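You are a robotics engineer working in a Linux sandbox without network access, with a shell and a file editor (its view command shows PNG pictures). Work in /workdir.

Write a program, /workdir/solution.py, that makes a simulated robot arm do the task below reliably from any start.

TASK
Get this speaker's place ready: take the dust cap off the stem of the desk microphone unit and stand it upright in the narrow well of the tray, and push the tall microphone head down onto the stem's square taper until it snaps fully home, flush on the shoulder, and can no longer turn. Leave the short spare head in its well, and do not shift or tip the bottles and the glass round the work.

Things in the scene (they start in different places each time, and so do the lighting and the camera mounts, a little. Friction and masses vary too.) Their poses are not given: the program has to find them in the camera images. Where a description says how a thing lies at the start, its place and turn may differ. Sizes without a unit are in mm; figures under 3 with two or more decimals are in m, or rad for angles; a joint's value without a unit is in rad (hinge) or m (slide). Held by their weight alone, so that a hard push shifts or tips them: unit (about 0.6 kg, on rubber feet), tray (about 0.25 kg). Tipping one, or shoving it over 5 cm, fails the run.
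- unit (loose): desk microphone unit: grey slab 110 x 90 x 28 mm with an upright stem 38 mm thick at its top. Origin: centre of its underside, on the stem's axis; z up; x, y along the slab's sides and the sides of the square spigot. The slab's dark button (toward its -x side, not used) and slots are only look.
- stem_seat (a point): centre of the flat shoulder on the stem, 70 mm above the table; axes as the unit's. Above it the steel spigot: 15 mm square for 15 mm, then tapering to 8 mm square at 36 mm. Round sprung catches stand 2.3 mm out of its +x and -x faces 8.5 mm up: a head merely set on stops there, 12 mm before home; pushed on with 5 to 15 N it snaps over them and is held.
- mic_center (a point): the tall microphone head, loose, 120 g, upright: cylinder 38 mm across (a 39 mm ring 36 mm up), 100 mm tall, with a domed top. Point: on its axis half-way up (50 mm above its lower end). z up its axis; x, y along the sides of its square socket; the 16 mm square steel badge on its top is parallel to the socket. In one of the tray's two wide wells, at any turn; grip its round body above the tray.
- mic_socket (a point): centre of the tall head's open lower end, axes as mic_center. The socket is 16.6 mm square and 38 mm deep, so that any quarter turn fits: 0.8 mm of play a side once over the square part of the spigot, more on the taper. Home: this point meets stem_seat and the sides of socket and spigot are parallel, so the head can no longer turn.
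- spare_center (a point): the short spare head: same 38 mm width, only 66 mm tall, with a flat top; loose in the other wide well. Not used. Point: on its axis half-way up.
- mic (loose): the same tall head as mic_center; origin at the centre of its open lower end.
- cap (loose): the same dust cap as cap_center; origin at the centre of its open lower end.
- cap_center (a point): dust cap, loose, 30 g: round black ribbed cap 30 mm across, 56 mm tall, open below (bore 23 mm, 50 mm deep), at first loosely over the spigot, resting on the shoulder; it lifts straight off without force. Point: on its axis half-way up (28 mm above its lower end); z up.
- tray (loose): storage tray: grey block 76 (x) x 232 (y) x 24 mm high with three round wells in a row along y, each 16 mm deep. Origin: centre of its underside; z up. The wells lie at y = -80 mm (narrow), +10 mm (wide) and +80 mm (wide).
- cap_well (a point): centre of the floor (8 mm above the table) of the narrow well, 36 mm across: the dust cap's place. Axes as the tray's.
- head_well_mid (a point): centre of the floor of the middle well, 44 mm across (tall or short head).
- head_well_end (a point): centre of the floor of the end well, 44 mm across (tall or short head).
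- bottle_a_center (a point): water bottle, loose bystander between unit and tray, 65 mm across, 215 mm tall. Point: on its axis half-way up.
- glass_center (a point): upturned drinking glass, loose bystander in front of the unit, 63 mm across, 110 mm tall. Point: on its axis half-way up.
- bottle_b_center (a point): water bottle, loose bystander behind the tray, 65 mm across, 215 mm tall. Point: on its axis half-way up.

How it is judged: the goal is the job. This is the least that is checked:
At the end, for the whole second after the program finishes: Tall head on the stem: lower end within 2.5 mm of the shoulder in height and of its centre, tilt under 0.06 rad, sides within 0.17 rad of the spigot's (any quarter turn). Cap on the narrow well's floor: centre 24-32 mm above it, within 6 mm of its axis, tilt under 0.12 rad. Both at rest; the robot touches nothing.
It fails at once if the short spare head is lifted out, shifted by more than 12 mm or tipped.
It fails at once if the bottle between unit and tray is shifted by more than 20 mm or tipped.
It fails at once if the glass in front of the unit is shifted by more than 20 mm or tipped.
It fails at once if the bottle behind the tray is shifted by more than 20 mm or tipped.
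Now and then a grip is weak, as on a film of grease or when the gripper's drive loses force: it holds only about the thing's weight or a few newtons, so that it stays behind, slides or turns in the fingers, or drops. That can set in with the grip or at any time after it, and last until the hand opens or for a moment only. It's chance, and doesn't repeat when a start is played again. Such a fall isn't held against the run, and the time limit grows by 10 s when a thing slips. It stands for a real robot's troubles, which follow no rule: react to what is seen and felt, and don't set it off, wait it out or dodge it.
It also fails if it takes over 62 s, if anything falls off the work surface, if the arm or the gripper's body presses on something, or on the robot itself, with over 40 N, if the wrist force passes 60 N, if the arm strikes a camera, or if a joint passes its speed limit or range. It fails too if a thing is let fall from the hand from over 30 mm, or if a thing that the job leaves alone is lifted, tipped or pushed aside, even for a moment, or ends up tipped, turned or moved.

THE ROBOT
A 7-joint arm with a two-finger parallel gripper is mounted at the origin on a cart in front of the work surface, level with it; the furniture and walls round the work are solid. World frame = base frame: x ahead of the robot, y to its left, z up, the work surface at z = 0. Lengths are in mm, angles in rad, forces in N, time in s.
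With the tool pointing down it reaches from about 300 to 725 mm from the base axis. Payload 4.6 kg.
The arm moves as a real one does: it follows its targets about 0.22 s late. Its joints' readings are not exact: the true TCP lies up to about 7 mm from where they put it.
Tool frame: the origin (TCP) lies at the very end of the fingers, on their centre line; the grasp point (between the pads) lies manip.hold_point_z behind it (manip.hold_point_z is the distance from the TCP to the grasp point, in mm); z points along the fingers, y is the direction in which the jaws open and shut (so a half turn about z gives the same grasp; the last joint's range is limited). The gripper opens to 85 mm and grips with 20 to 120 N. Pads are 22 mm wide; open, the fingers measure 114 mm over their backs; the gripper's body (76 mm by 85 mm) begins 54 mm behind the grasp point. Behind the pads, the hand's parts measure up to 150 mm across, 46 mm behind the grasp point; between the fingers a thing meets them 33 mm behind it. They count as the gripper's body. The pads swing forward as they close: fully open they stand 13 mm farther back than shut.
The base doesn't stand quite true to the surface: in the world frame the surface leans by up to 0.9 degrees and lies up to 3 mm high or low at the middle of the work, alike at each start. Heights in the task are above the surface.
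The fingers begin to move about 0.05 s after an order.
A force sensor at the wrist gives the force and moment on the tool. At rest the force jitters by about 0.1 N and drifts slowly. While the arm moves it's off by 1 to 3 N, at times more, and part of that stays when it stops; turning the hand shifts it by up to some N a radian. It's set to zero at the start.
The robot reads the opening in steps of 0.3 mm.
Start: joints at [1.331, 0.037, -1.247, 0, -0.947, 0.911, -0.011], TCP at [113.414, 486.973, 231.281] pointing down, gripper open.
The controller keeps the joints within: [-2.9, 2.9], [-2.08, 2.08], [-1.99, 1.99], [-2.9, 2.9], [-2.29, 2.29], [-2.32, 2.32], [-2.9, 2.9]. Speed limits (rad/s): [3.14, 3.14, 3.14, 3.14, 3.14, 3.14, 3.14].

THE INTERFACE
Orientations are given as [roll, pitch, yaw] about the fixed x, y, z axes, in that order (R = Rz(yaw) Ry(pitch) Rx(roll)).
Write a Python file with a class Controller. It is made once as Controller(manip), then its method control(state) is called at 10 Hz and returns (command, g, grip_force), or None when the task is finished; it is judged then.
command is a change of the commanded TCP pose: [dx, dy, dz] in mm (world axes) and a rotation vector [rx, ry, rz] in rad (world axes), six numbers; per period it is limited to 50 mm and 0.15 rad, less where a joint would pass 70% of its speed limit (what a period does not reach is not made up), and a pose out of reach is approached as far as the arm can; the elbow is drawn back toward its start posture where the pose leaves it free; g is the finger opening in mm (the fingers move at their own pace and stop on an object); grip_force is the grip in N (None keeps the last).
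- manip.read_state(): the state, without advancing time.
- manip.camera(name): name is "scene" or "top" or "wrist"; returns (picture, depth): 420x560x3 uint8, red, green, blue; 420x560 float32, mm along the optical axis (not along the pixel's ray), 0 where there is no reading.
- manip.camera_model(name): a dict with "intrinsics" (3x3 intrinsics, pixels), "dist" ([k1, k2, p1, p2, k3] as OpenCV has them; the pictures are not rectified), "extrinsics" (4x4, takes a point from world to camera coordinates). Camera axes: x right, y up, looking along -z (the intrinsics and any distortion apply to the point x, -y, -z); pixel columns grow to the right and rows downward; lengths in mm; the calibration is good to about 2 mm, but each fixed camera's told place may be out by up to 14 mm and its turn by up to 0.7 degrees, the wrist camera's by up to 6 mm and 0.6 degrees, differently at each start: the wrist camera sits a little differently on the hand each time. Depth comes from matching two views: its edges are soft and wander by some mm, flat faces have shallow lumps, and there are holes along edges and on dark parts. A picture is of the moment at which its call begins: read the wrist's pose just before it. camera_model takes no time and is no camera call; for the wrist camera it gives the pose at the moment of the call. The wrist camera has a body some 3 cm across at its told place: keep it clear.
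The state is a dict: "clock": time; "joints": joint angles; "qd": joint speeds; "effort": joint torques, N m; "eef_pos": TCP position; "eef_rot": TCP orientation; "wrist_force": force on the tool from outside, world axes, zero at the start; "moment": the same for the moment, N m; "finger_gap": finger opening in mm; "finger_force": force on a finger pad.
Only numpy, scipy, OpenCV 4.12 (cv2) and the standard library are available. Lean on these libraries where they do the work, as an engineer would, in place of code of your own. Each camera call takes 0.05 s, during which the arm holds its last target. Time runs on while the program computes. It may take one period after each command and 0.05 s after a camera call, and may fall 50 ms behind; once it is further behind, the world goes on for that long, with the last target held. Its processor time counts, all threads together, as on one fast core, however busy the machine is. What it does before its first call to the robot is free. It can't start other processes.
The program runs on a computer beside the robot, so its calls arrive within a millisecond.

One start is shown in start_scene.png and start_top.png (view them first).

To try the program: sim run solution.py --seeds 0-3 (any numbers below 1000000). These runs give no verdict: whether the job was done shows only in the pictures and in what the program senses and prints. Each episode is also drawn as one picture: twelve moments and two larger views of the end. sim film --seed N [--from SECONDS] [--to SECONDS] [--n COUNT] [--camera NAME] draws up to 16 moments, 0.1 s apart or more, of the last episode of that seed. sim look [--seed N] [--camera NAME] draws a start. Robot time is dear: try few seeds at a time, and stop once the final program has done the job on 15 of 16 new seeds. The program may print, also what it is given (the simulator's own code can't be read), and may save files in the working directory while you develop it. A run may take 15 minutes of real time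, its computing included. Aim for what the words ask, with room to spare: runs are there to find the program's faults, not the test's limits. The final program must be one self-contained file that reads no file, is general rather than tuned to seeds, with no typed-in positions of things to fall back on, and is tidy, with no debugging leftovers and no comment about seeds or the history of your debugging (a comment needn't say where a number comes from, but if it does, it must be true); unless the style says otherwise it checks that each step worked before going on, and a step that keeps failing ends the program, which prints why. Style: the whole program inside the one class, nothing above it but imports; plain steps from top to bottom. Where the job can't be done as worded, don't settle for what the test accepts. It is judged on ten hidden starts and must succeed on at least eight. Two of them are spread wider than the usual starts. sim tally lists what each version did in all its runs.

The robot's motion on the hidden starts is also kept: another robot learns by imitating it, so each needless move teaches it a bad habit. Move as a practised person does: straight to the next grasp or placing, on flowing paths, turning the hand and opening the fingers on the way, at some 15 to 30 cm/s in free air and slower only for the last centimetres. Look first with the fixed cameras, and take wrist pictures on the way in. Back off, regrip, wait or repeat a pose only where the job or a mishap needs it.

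View /workdir/start_scene.png

View /workdir/start_top.png

```bash
cd /workdir; ls -la; sim --help; sim run --help; sim look --help; sim film --help; nproc; python3 -c "import matplotlib; print(matplotlib.__version__)"
```

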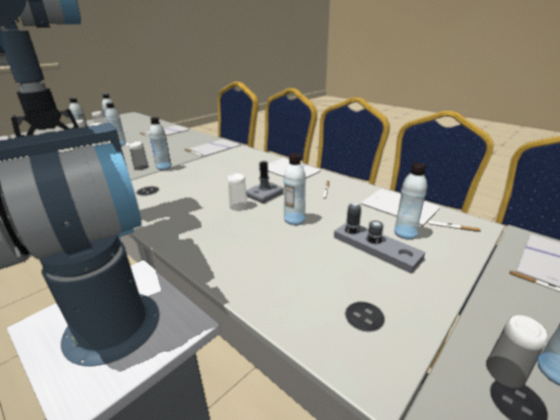

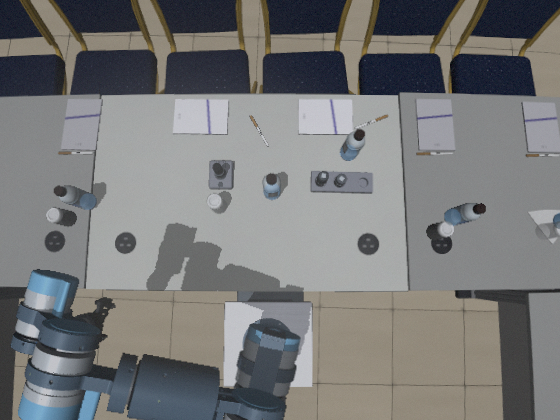

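```text
total 680
drwxr-xr-x  3 agent agent   4096 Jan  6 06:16 .
drwxr-xr-x 23 root  root    4096 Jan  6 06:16 ..
drwxr-xr-x  2 agent agent   4096 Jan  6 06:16 pics
-rw-r--r--  1 agent agent 330732 Jan  1  1970 start_scene.png
-rw-r--r--  1 agent agent 348686 Jan  1  1970 start_top.png
usage: sim [-h] {run,look,film,tally} ...

positional arguments:
  {run,look,film,tally}

options:
  -h, --help            show this help message and exit
usage: sim run [-h] [--seeds SEEDS] [--film] program

positional arguments:
  program

options:
  -h, --help     show this help message and exit
  --seeds SEEDS
  --film
usage: sim look [-h] [--seed SEED] [--camera CAMERA]

options:
  -h, --help       show this help message and exit
  --seed SEED
  --camera CAMERA
usage: sim film [-h] [--seed SEED] [--from START] [--to STOP] [--n N]
                [--camera CAMERA]

options:
  -h, --help       show this help message and exit
  --seed SEED
  --from START
  --to STOP
  --n N
  --camera CAMERA
4
Traceback (most recent call last):
  File "<string>", line 1, in <module>
    import matplotlib; print(matplotlib.__version__)
    ^^^^^^^^^^^^^^^^^
ModuleNotFoundError: No module named 'matplotlib'
```

```bash
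cd /workdir; mkdir -p d; cat > dump.py <<'E'
import numpy as np, pickle, time, os
class Controller:
    def __init__(s, manip):
        s.m=manip
    def control(s, st):
        m=s.m
        out={'st':st,'hold':m.hold_point_z}
        for c in ['scene','top','wrist']:
            out[c]=(m.camera_model(c),)+tuple(m.camera(c))
        n=len([f for f in os.listdir('d') if f.startswith('s')])
        pickle.dump(out,open('d/s%d.pkl'%n,'wb'))
        if n==0:
            print(st, m.hold_point_z, dir(m))
            for c in ['scene','top','wrist']: print(c,out[c][0])
        return None
E
sim run dump.py --seeds 0; sim run dump.py --seeds 1;  ls d pics; for s in 2 3 4 5; do sim look --seed $s --camera top; done; sim tally
```

```text
seed 0: ran (1.45 s)
  peaks (forces smoothed over 0.04 s; joint_speed as a share of its limit): {'wrist_N': 0.04, 'joint_speed': 0.0}
  printed:
    {'clock': 0.0, 'joints': array([ 1.33069694e+00,  3.71223267e-02, -1.24720082e+00,  6.16316962e-05,
           -9.47187461e-01,  9.10681786e-01, -1.12896476e-02]), 'qd': array([-0.0014917 , -0.00139687, -0.00083333, -0.00024984,  0.00057998,
            0.00264458,  0.00016398]), 'effort': array([-3.72818774e-01, -5.56183158e+01,  4.82456816e+01, -2.47221521e+00,
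            7.04027655e+00,  3.77014460e-02,  2.39301101e-02]), 'eef_pos': array([113.34241642, 486.79658845, 231.05131518]), 'eef_rot': array([-3.14152679e+00,  5.99039740e-04,  1.34197014e+00]), 'wrist_force': array([0., 0., 0.]), 'moment': array([-0.00301075, -0.00194746, -0.00452864]), 'finger_force': 0.0, 'finger_gap': 85.43999999999998} 18.700000000000003 ['Unreachable', '__class__', '__delattr__', '__dict__', '__dir__', '__doc__', '__eq__', '__format__', '__ge__', '__getattribute__', '__getstate__', '__gt__', '__hash__', '__init__', '__init_subclass__', '__le__', '__lt__', '__module__', '__ne__', '__new__', '__reduce__', '__reduce_ex__', '__repr__', '__setattr__', '__sizeof__', '__str__', '__subclasshook__', '__weakref__', 'camera', 'camera_model', 'hold_point_z', 'read_state']
    scene {'intrinsics': array([[325.15312601,   0.        , 286.17246637],
           [  0.        , 325.15312601, 204.82940498],
           [  0.        ,   0.        ,   1.        ]]), 'dist': array([-0.02279344,  0.        ,  0.        ,  0.        ,  0.        ]), 'extrinsics': array([[ 6.65065101e-01, -7.45846989e-01, -3.74256557e-02,
            -3.41670541e+02],
           [ 3.77468305e-01,  2.92497370e-01,  8.78614231e-01,
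            -2.48107771e+02],
           [-6.44364873e-01, -5.98462662e-01,  4.76063392e-01,
            -6.85643939e+02],
           [ 0.00000000e+00,  0.00000000e+00,  0.00000000e+00,
             1.00000000e+00]])}
    top {'intrinsics': array([[376.79446585,   0.        , 273.41849149],
           [  0.        , 376.79446585, 211.2036002 ],
           [  0.        ,   0.        ,   1.        ]]), 'dist': array([-0.06989378,  0.        ,  0.        ,  0.        ,  0.        ]), 'extrinsics': array([[-3.05099698e-03, -9.99983891e-01,  4.78642757e-03,
            -7.84313541e+00],
           [ 9.88409133e-01, -2.28910769e-03,  1.51796397e-01,
            -5.07815876e+02],
           [-1.51782995e-01,  5.19407907e-03,  9.88400194e-01,
            -1.33109555e+03],
           [ 0.00000000e+00,  0.00000000e+00,  0.00000000e+00,
             1.00000000e+00]])}
    wrist {'intrinsics': array([[427.63884499,   0.        , 281.05071384],
           [  0.        , 427.63884499, 209.93925123],
           [  0.        ,   0.        ,   1.        ]]), 'dist': array([-0.0980583,  0.       ,  0.       ,  0.       ,  0.       ]), 'extrinsics': array([[ 9.73873273e-01, -2.27092154e-01,  3.85512174e-05,
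            -1.38307488e+01],
           [ 2.14871762e-01,  9.21411771e-01, -3.23775347e-01,
            -4.30447628e+02],
           [ 7.34913194e-02,  3.15324440e-01,  9.46133988e-01,
            -5.41795898e+02],
           [ 0.00000000e+00,  0.00000000e+00,  0.00000000e+00,
             1.00000000e+00]])}
1 run
seed 1: ran (1.45 s)
  peaks (forces smoothed over 0.04 s; joint_speed as a share of its limit): {'wrist_N': 0.04, 'joint_speed': 0.0}
1 run
d:
s0.pkl
s1.pkl

pics:
picture: /workdir/pics/look_1.png
picture: /workdir/pics/look_2.png
picture: /workdir/pics/look_3.png
picture: /workdir/pics/look_4.png
version 1, dump.py: 2 runs, on seeds 0-1; peak wrist force 0 N, highest fall 0 mm, largest shift of a thing to be left alone 0 mm
The program as it stands hasn't run.
```

```bash
cd /workdir; cat > lib.py <<'E'
import numpy as np, cv2, pickle
from scipy.spatial.transform import Rotation as Rot
def cloud(cm,d):
    K=cm['intrinsics'];u,v=np.meshgrid(np.arange(560),np.arange(420))
    p=cv2.undistortPoints(np.stack([u,v],-1).reshape(-1,1,2).astype(np.float32),K,cm['dist']).reshape(420,560,2)
    P=np.stack([p[...,0]*d,-p[...,1]*d,-d],-1)
    T=np.linalg.inv(cm['extrinsics'])
    return P@T[:3,:3].T+T[:3,3]
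def hm(z,lo,hi,ok):
    im=cv2.applyColorMap(np.clip((z-lo)/(hi-lo)*255,0,255).astype(np.uint8),cv2.COLORMAP_TURBO); im[~ok]=0; return im
E
cat > v.py <<'E'
from lib import *
o=pickle.load(open('d/s0.pkl','rb'))
rows=[]
for c,box in [('top',(190,400,110,230)),('scene',(200,450,130,273))]:
    cm,im,d=o[c];P=cloud(cm,d);print(c,np.linalg.inv(cm['extrinsics'])[:3,3])
    x0,x1,y0,y1=box
    rows.append(np.hstack([cv2.resize(a[y0:y1,x0:x1],(840,480),interpolation=cv2.INTER_NEAREST) for a in (im[...,::-1],hm(P[...,2],-10,120,d>0))]))
cm,im,d=o['wrist'];P=cloud(cm,d)
rows.append(np.hstack([im[...,::-1],hm(P[...,2],-10,120,d>0),hm(d,0,400,d>0)]))
cv2.imwrite('a.png',np.vstack(rows))
T=np.linalg.inv(cm['extrinsics']);R=Rot.from_euler('xyz',o['st']['eef_rot']).as_matrix()
print(R.T@(T[:3,3]-o['st']['eef_pos']),R.T@T[:3,:3])
ims=[cv2.imread('pics/look_%d.png'%i) for i in range(1,5)]
print(ims[0].shape)
cv2.imwrite('b.png',np.vstack([np.hstack(ims[:2]),np.hstack(ims[2:])]))
E
python3 v.py
```

View /workdir/a.png

View /workdir/b.png

```text
top [ 299.86825151   -2.09163878 1392.77725789]
scene [-120.9188974  -592.59537029  531.61375415]
[  82.7750292    13.99545146 -142.24293469] [[-2.64617305e-04  9.46327737e-01  3.23208516e-01]
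 [ 9.99999960e-01  2.84112222e-04 -1.31369738e-05]
 [-1.04259372e-04  3.23208499e-01 -9.46327774e-01]]
(420, 560, 3)
```

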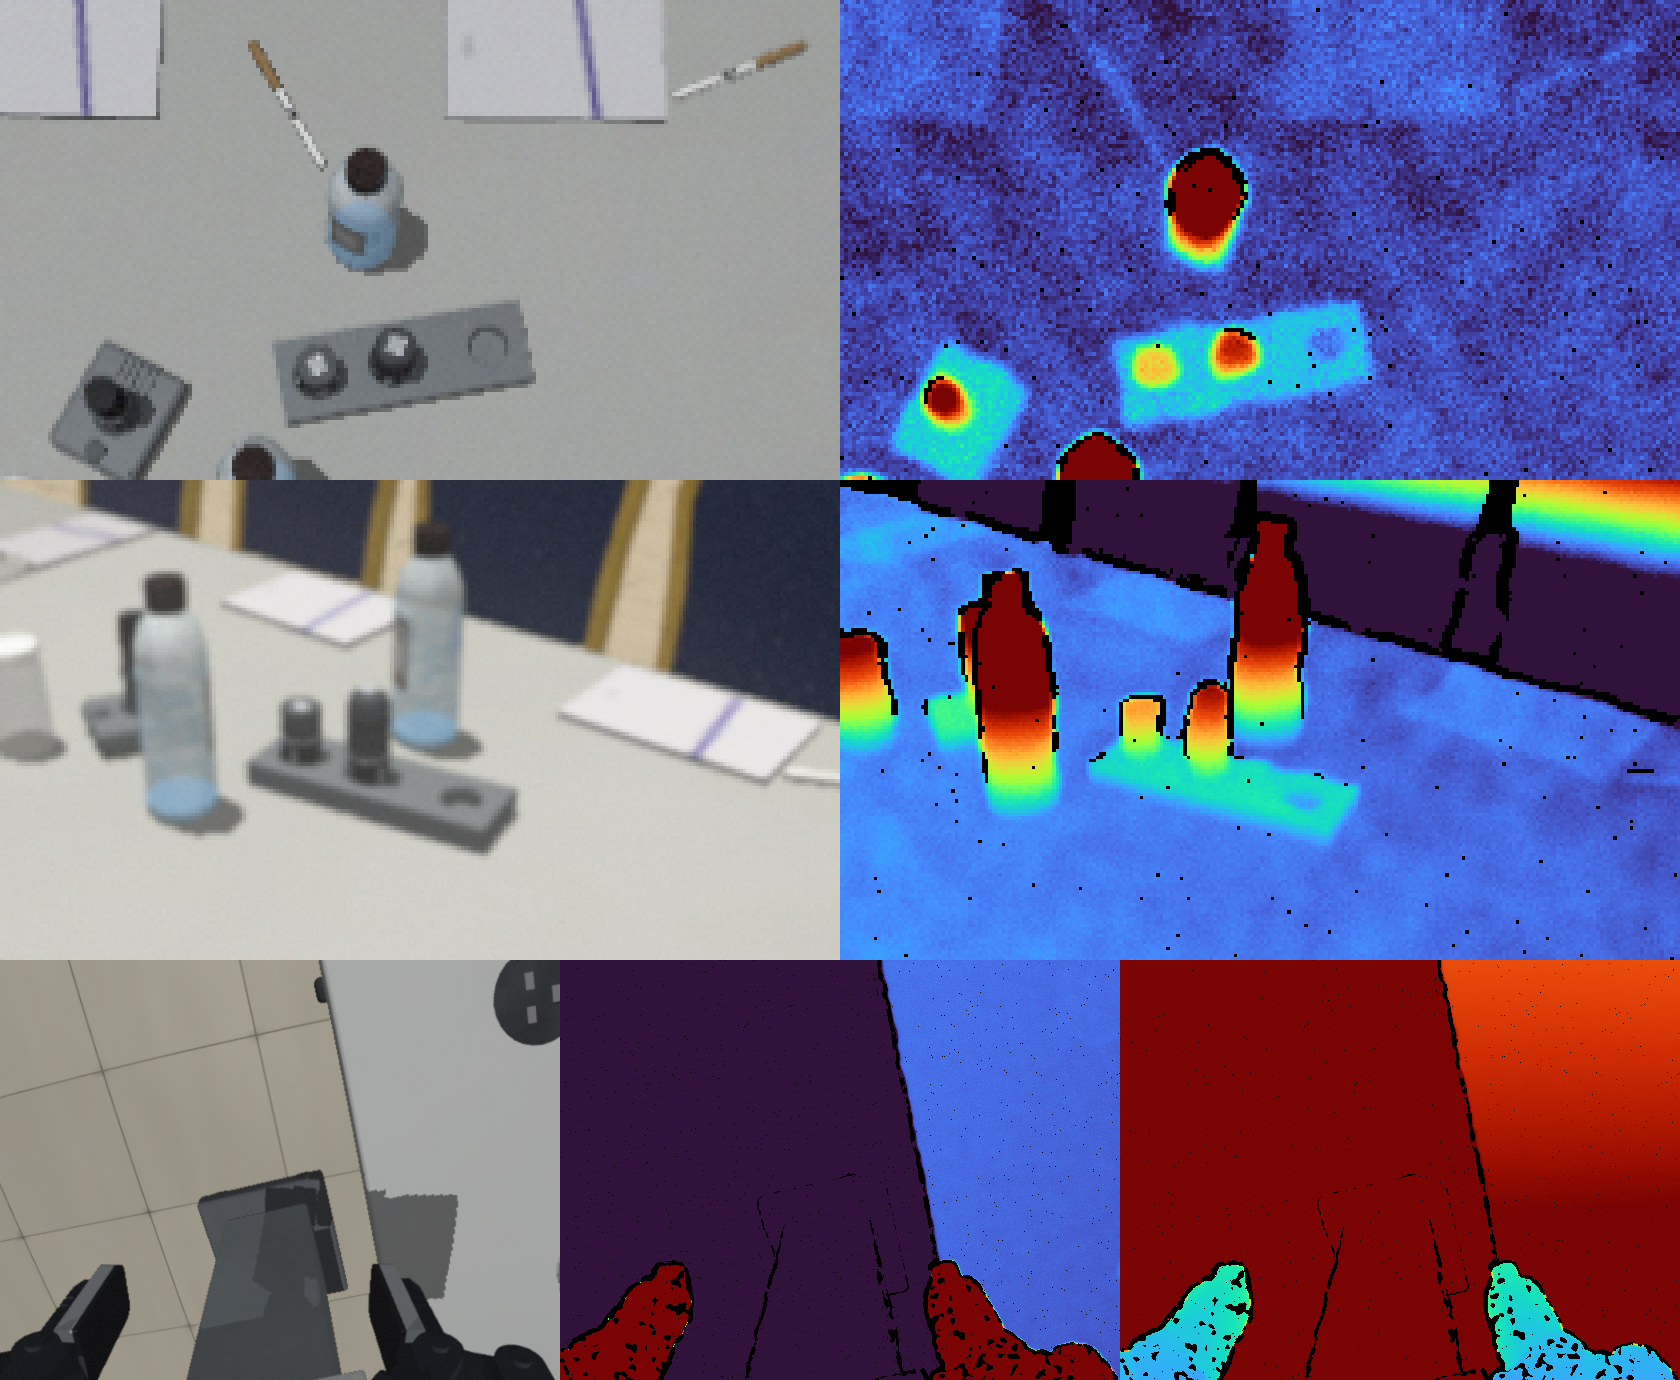

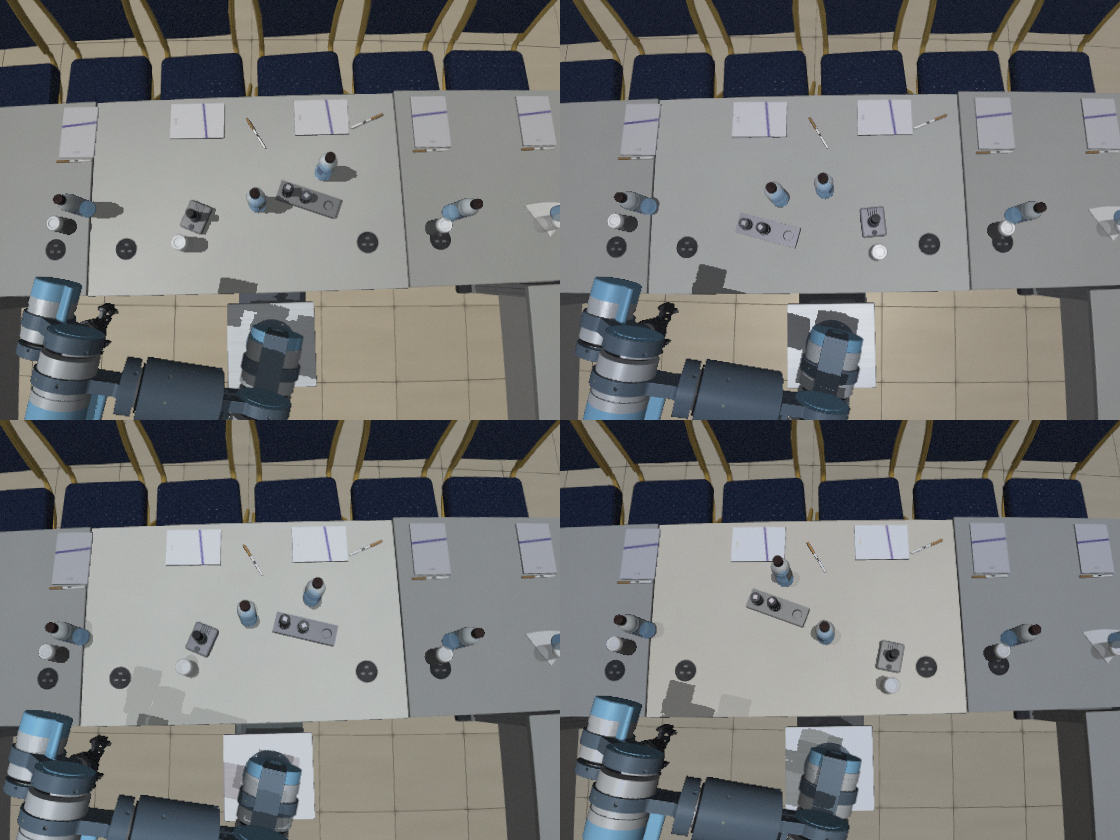

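```bash
cd /workdir; sim run dump.py --seeds 2-9 >/dev/null; cat > v.py <<'E'
from lib import *
rows=[];f=[]
for i in range(10):
    o=pickle.load(open('d/s%d.pkl'%i,'rb'))
    cm,im,d=o['top'];P=cloud(cm,d)
    rows.append(cv2.resize(hm(P[...,2],-10,130,d>0)[100:290,130:410],None,fx=1.5,fy=1.5))
    cm,im,d=o['wrist']
    T=np.linalg.inv(cm['extrinsics']);R=Rot.from_euler('xyz',o['st']['eef_rot']).as_matrix()
    print(np.round(R.T@(T[:3,3]-o['st']['eef_pos']),2),np.round((R.T@T[:3,:3])[:,2],4),np.round(cm['intrinsics'][[0,0,1],[0,2,2]],1),cm['dist'][0],o['st']['finger_gap'])
    if i<6:f.append(cv2.resize((255*(im[270:,:,::-1]/255)**.6).astype(np.uint8),None,fx=1.5,fy=1.5,interpolation=cv2.INTER_CUBIC))
rows+= [rows[0]*0]*2
cv2.imwrite('a.png',np.vstack([np.hstack(rows[k:k+4]) for k in (0,4,8)]+[np.hstack(f[k:k+2]) for k in (0,2,4)]))
E
python3 v.py
```

View /workdir/a.png

```text
[  82.78   14.   -142.24] [ 0.3232 -0.     -0.9463] [427.6 281.1 209.9] -0.09805830486683496 85.43999999999998
[  82.78   14.   -142.25] [ 0.3232 -0.     -0.9463] [427.6 281.1 209.9] -0.09805830486683496 85.43999999999998
[  82.78   14.   -142.25] [ 0.3232 -0.     -0.9463] [427.6 281.1 209.9] -0.09805830486683496 85.43999999999998
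[  82.78   14.   -142.25] [ 0.3232  0.     -0.9463] [427.6 281.1 209.9] -0.09805830486683496 85.43999999999998
[  82.78   14.   -142.25] [ 0.3232 -0.     -0.9463] [427.6 281.1 209.9] -0.09805830486683496 85.43999999999998
[  82.78   14.   -142.25] [ 0.3232 -0.     -0.9463] [427.6 281.1 209.9] -0.09805830486683496 85.43999999999998
[  82.78   13.99 -142.25] [ 0.3232 -0.     -0.9463] [427.6 281.1 209.9] -0.09805830486683496 85.43999999999998
[  82.78   13.99 -142.25] [ 0.3232  0.     -0.9463] [427.6 281.1 209.9] -0.09805830486683496 85.43999999999998
[  82.78   14.01 -142.24] [ 0.3232 -0.     -0.9463] [427.6 281.1 209.9] -0.09805830486683496 85.43999999999998
[  82.78   14.   -142.26] [ 0.3232 -0.     -0.9463] [427.6 281.1 209.9] -0.09805830486683496 85.43999999999998
```

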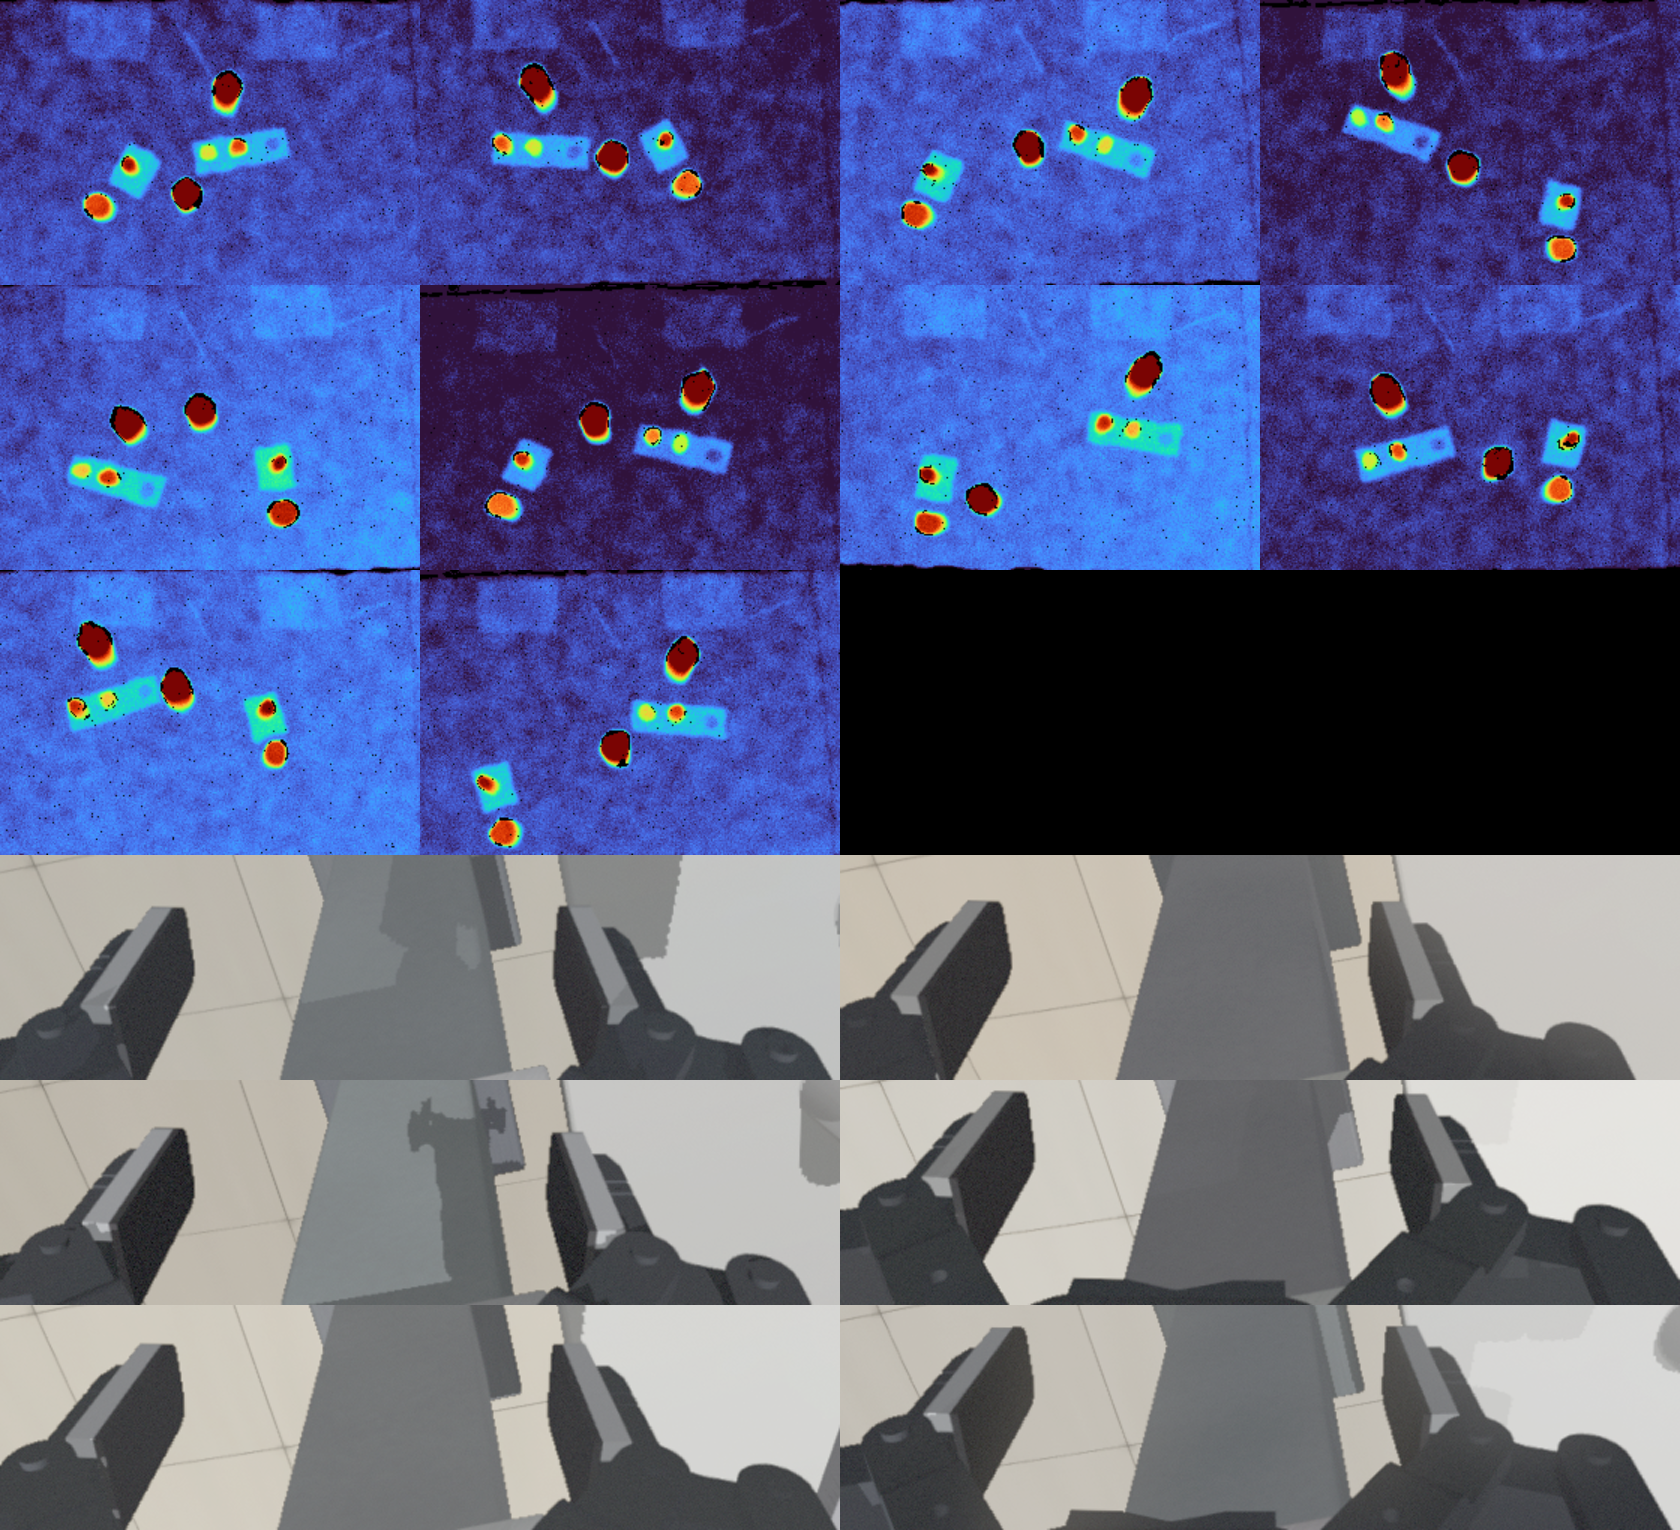

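```bash
cd /workdir; cat > v.py <<'E'
from lib import *
f=[]
for i in (0,3):
    o=pickle.load(open('d/s%d.pkl'%i,'rb'))
    cm,im,d=o['wrist']
    R=Rot.from_euler('xyz',o['st']['eef_rot']).as_matrix();p=o['st']['eef_pos']
    big=cv2.resize((255*(im[...,::-1]/255)**.6).astype(np.uint8),None,fx=6,fy=6,interpolation=cv2.INTER_CUBIC)
    def pr(q):
        w=np.array(q)@R.T+p;c=w@cm['extrinsics'][:3,:3].T+cm['extrinsics'][:3,3];c=c*[1,-1,-1]
        return cv2.projectPoints(c,np.zeros(3),np.zeros(3),cm['intrinsics'],cm['dist'])[0][:,0]
    for s in(-1,1):
        y=s*42.7
        for q in ([[11,y,-13],[-11,y,-13],[-11,y,-50.5],[11,y,-50.5]],[[11,y,-13],[11,y+s*7,-13],[11,y+s*7,-50.5],[11,y,-50.5]]):
            cv2.polylines(big,[((pr(q)+.5)*6).astype(np.int32)],True,(0,0,255),1)
    f.append(np.hstack([big[270*6:,20*6:160*6],big[270*6:,340*6:480*6]]))
    P=(cloud(cm,d)-p)@R
    print(np.round(P[325:345:4,92:112:2,0],1))
cv2.imwrite('a.png',np.vstack(f))
E
python3 v.py
```

View /workdir/a.png

```text
[[ 7.4  7.3  7.3  7.3  7.4  7.2  7.1  6.7  6.4  5.4]
 [ 7.3  7.   7.1  7.5  7.7  7.3  6.9  6.   4.9  3.8]
 [ 7.3  8.   8.1  7.5  7.2  6.5 82.8  4.8  4.4  3.2]
 [ 7.5 82.8  7.4  6.8  6.5  5.1  4.2  3.2  2.7  1.5]
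 [ 7.4 82.8 82.8  6.4  4.9  3.9  3.1  1.2  0.6  0.3]]
[[11.7 11.4 10.5 82.8 82.8 82.8  6.5  6.5  5.2  4.2]
 [10.5 10.   8.6  8.3  7.6  6.7  5.9  5.2  4.   3.2]
 [ 9.6 82.8 82.8  7.5  7.1  5.6  5.4  3.9  3.1  2.2]
 [ 7.8  7.7  7.1  5.8 82.8 82.8 82.8  2.2  0.9  0.7]
 [ 6.4  6.5  5.6  4.8  4.1  3.2  1.8  1.   0.6 -0.7]]
```

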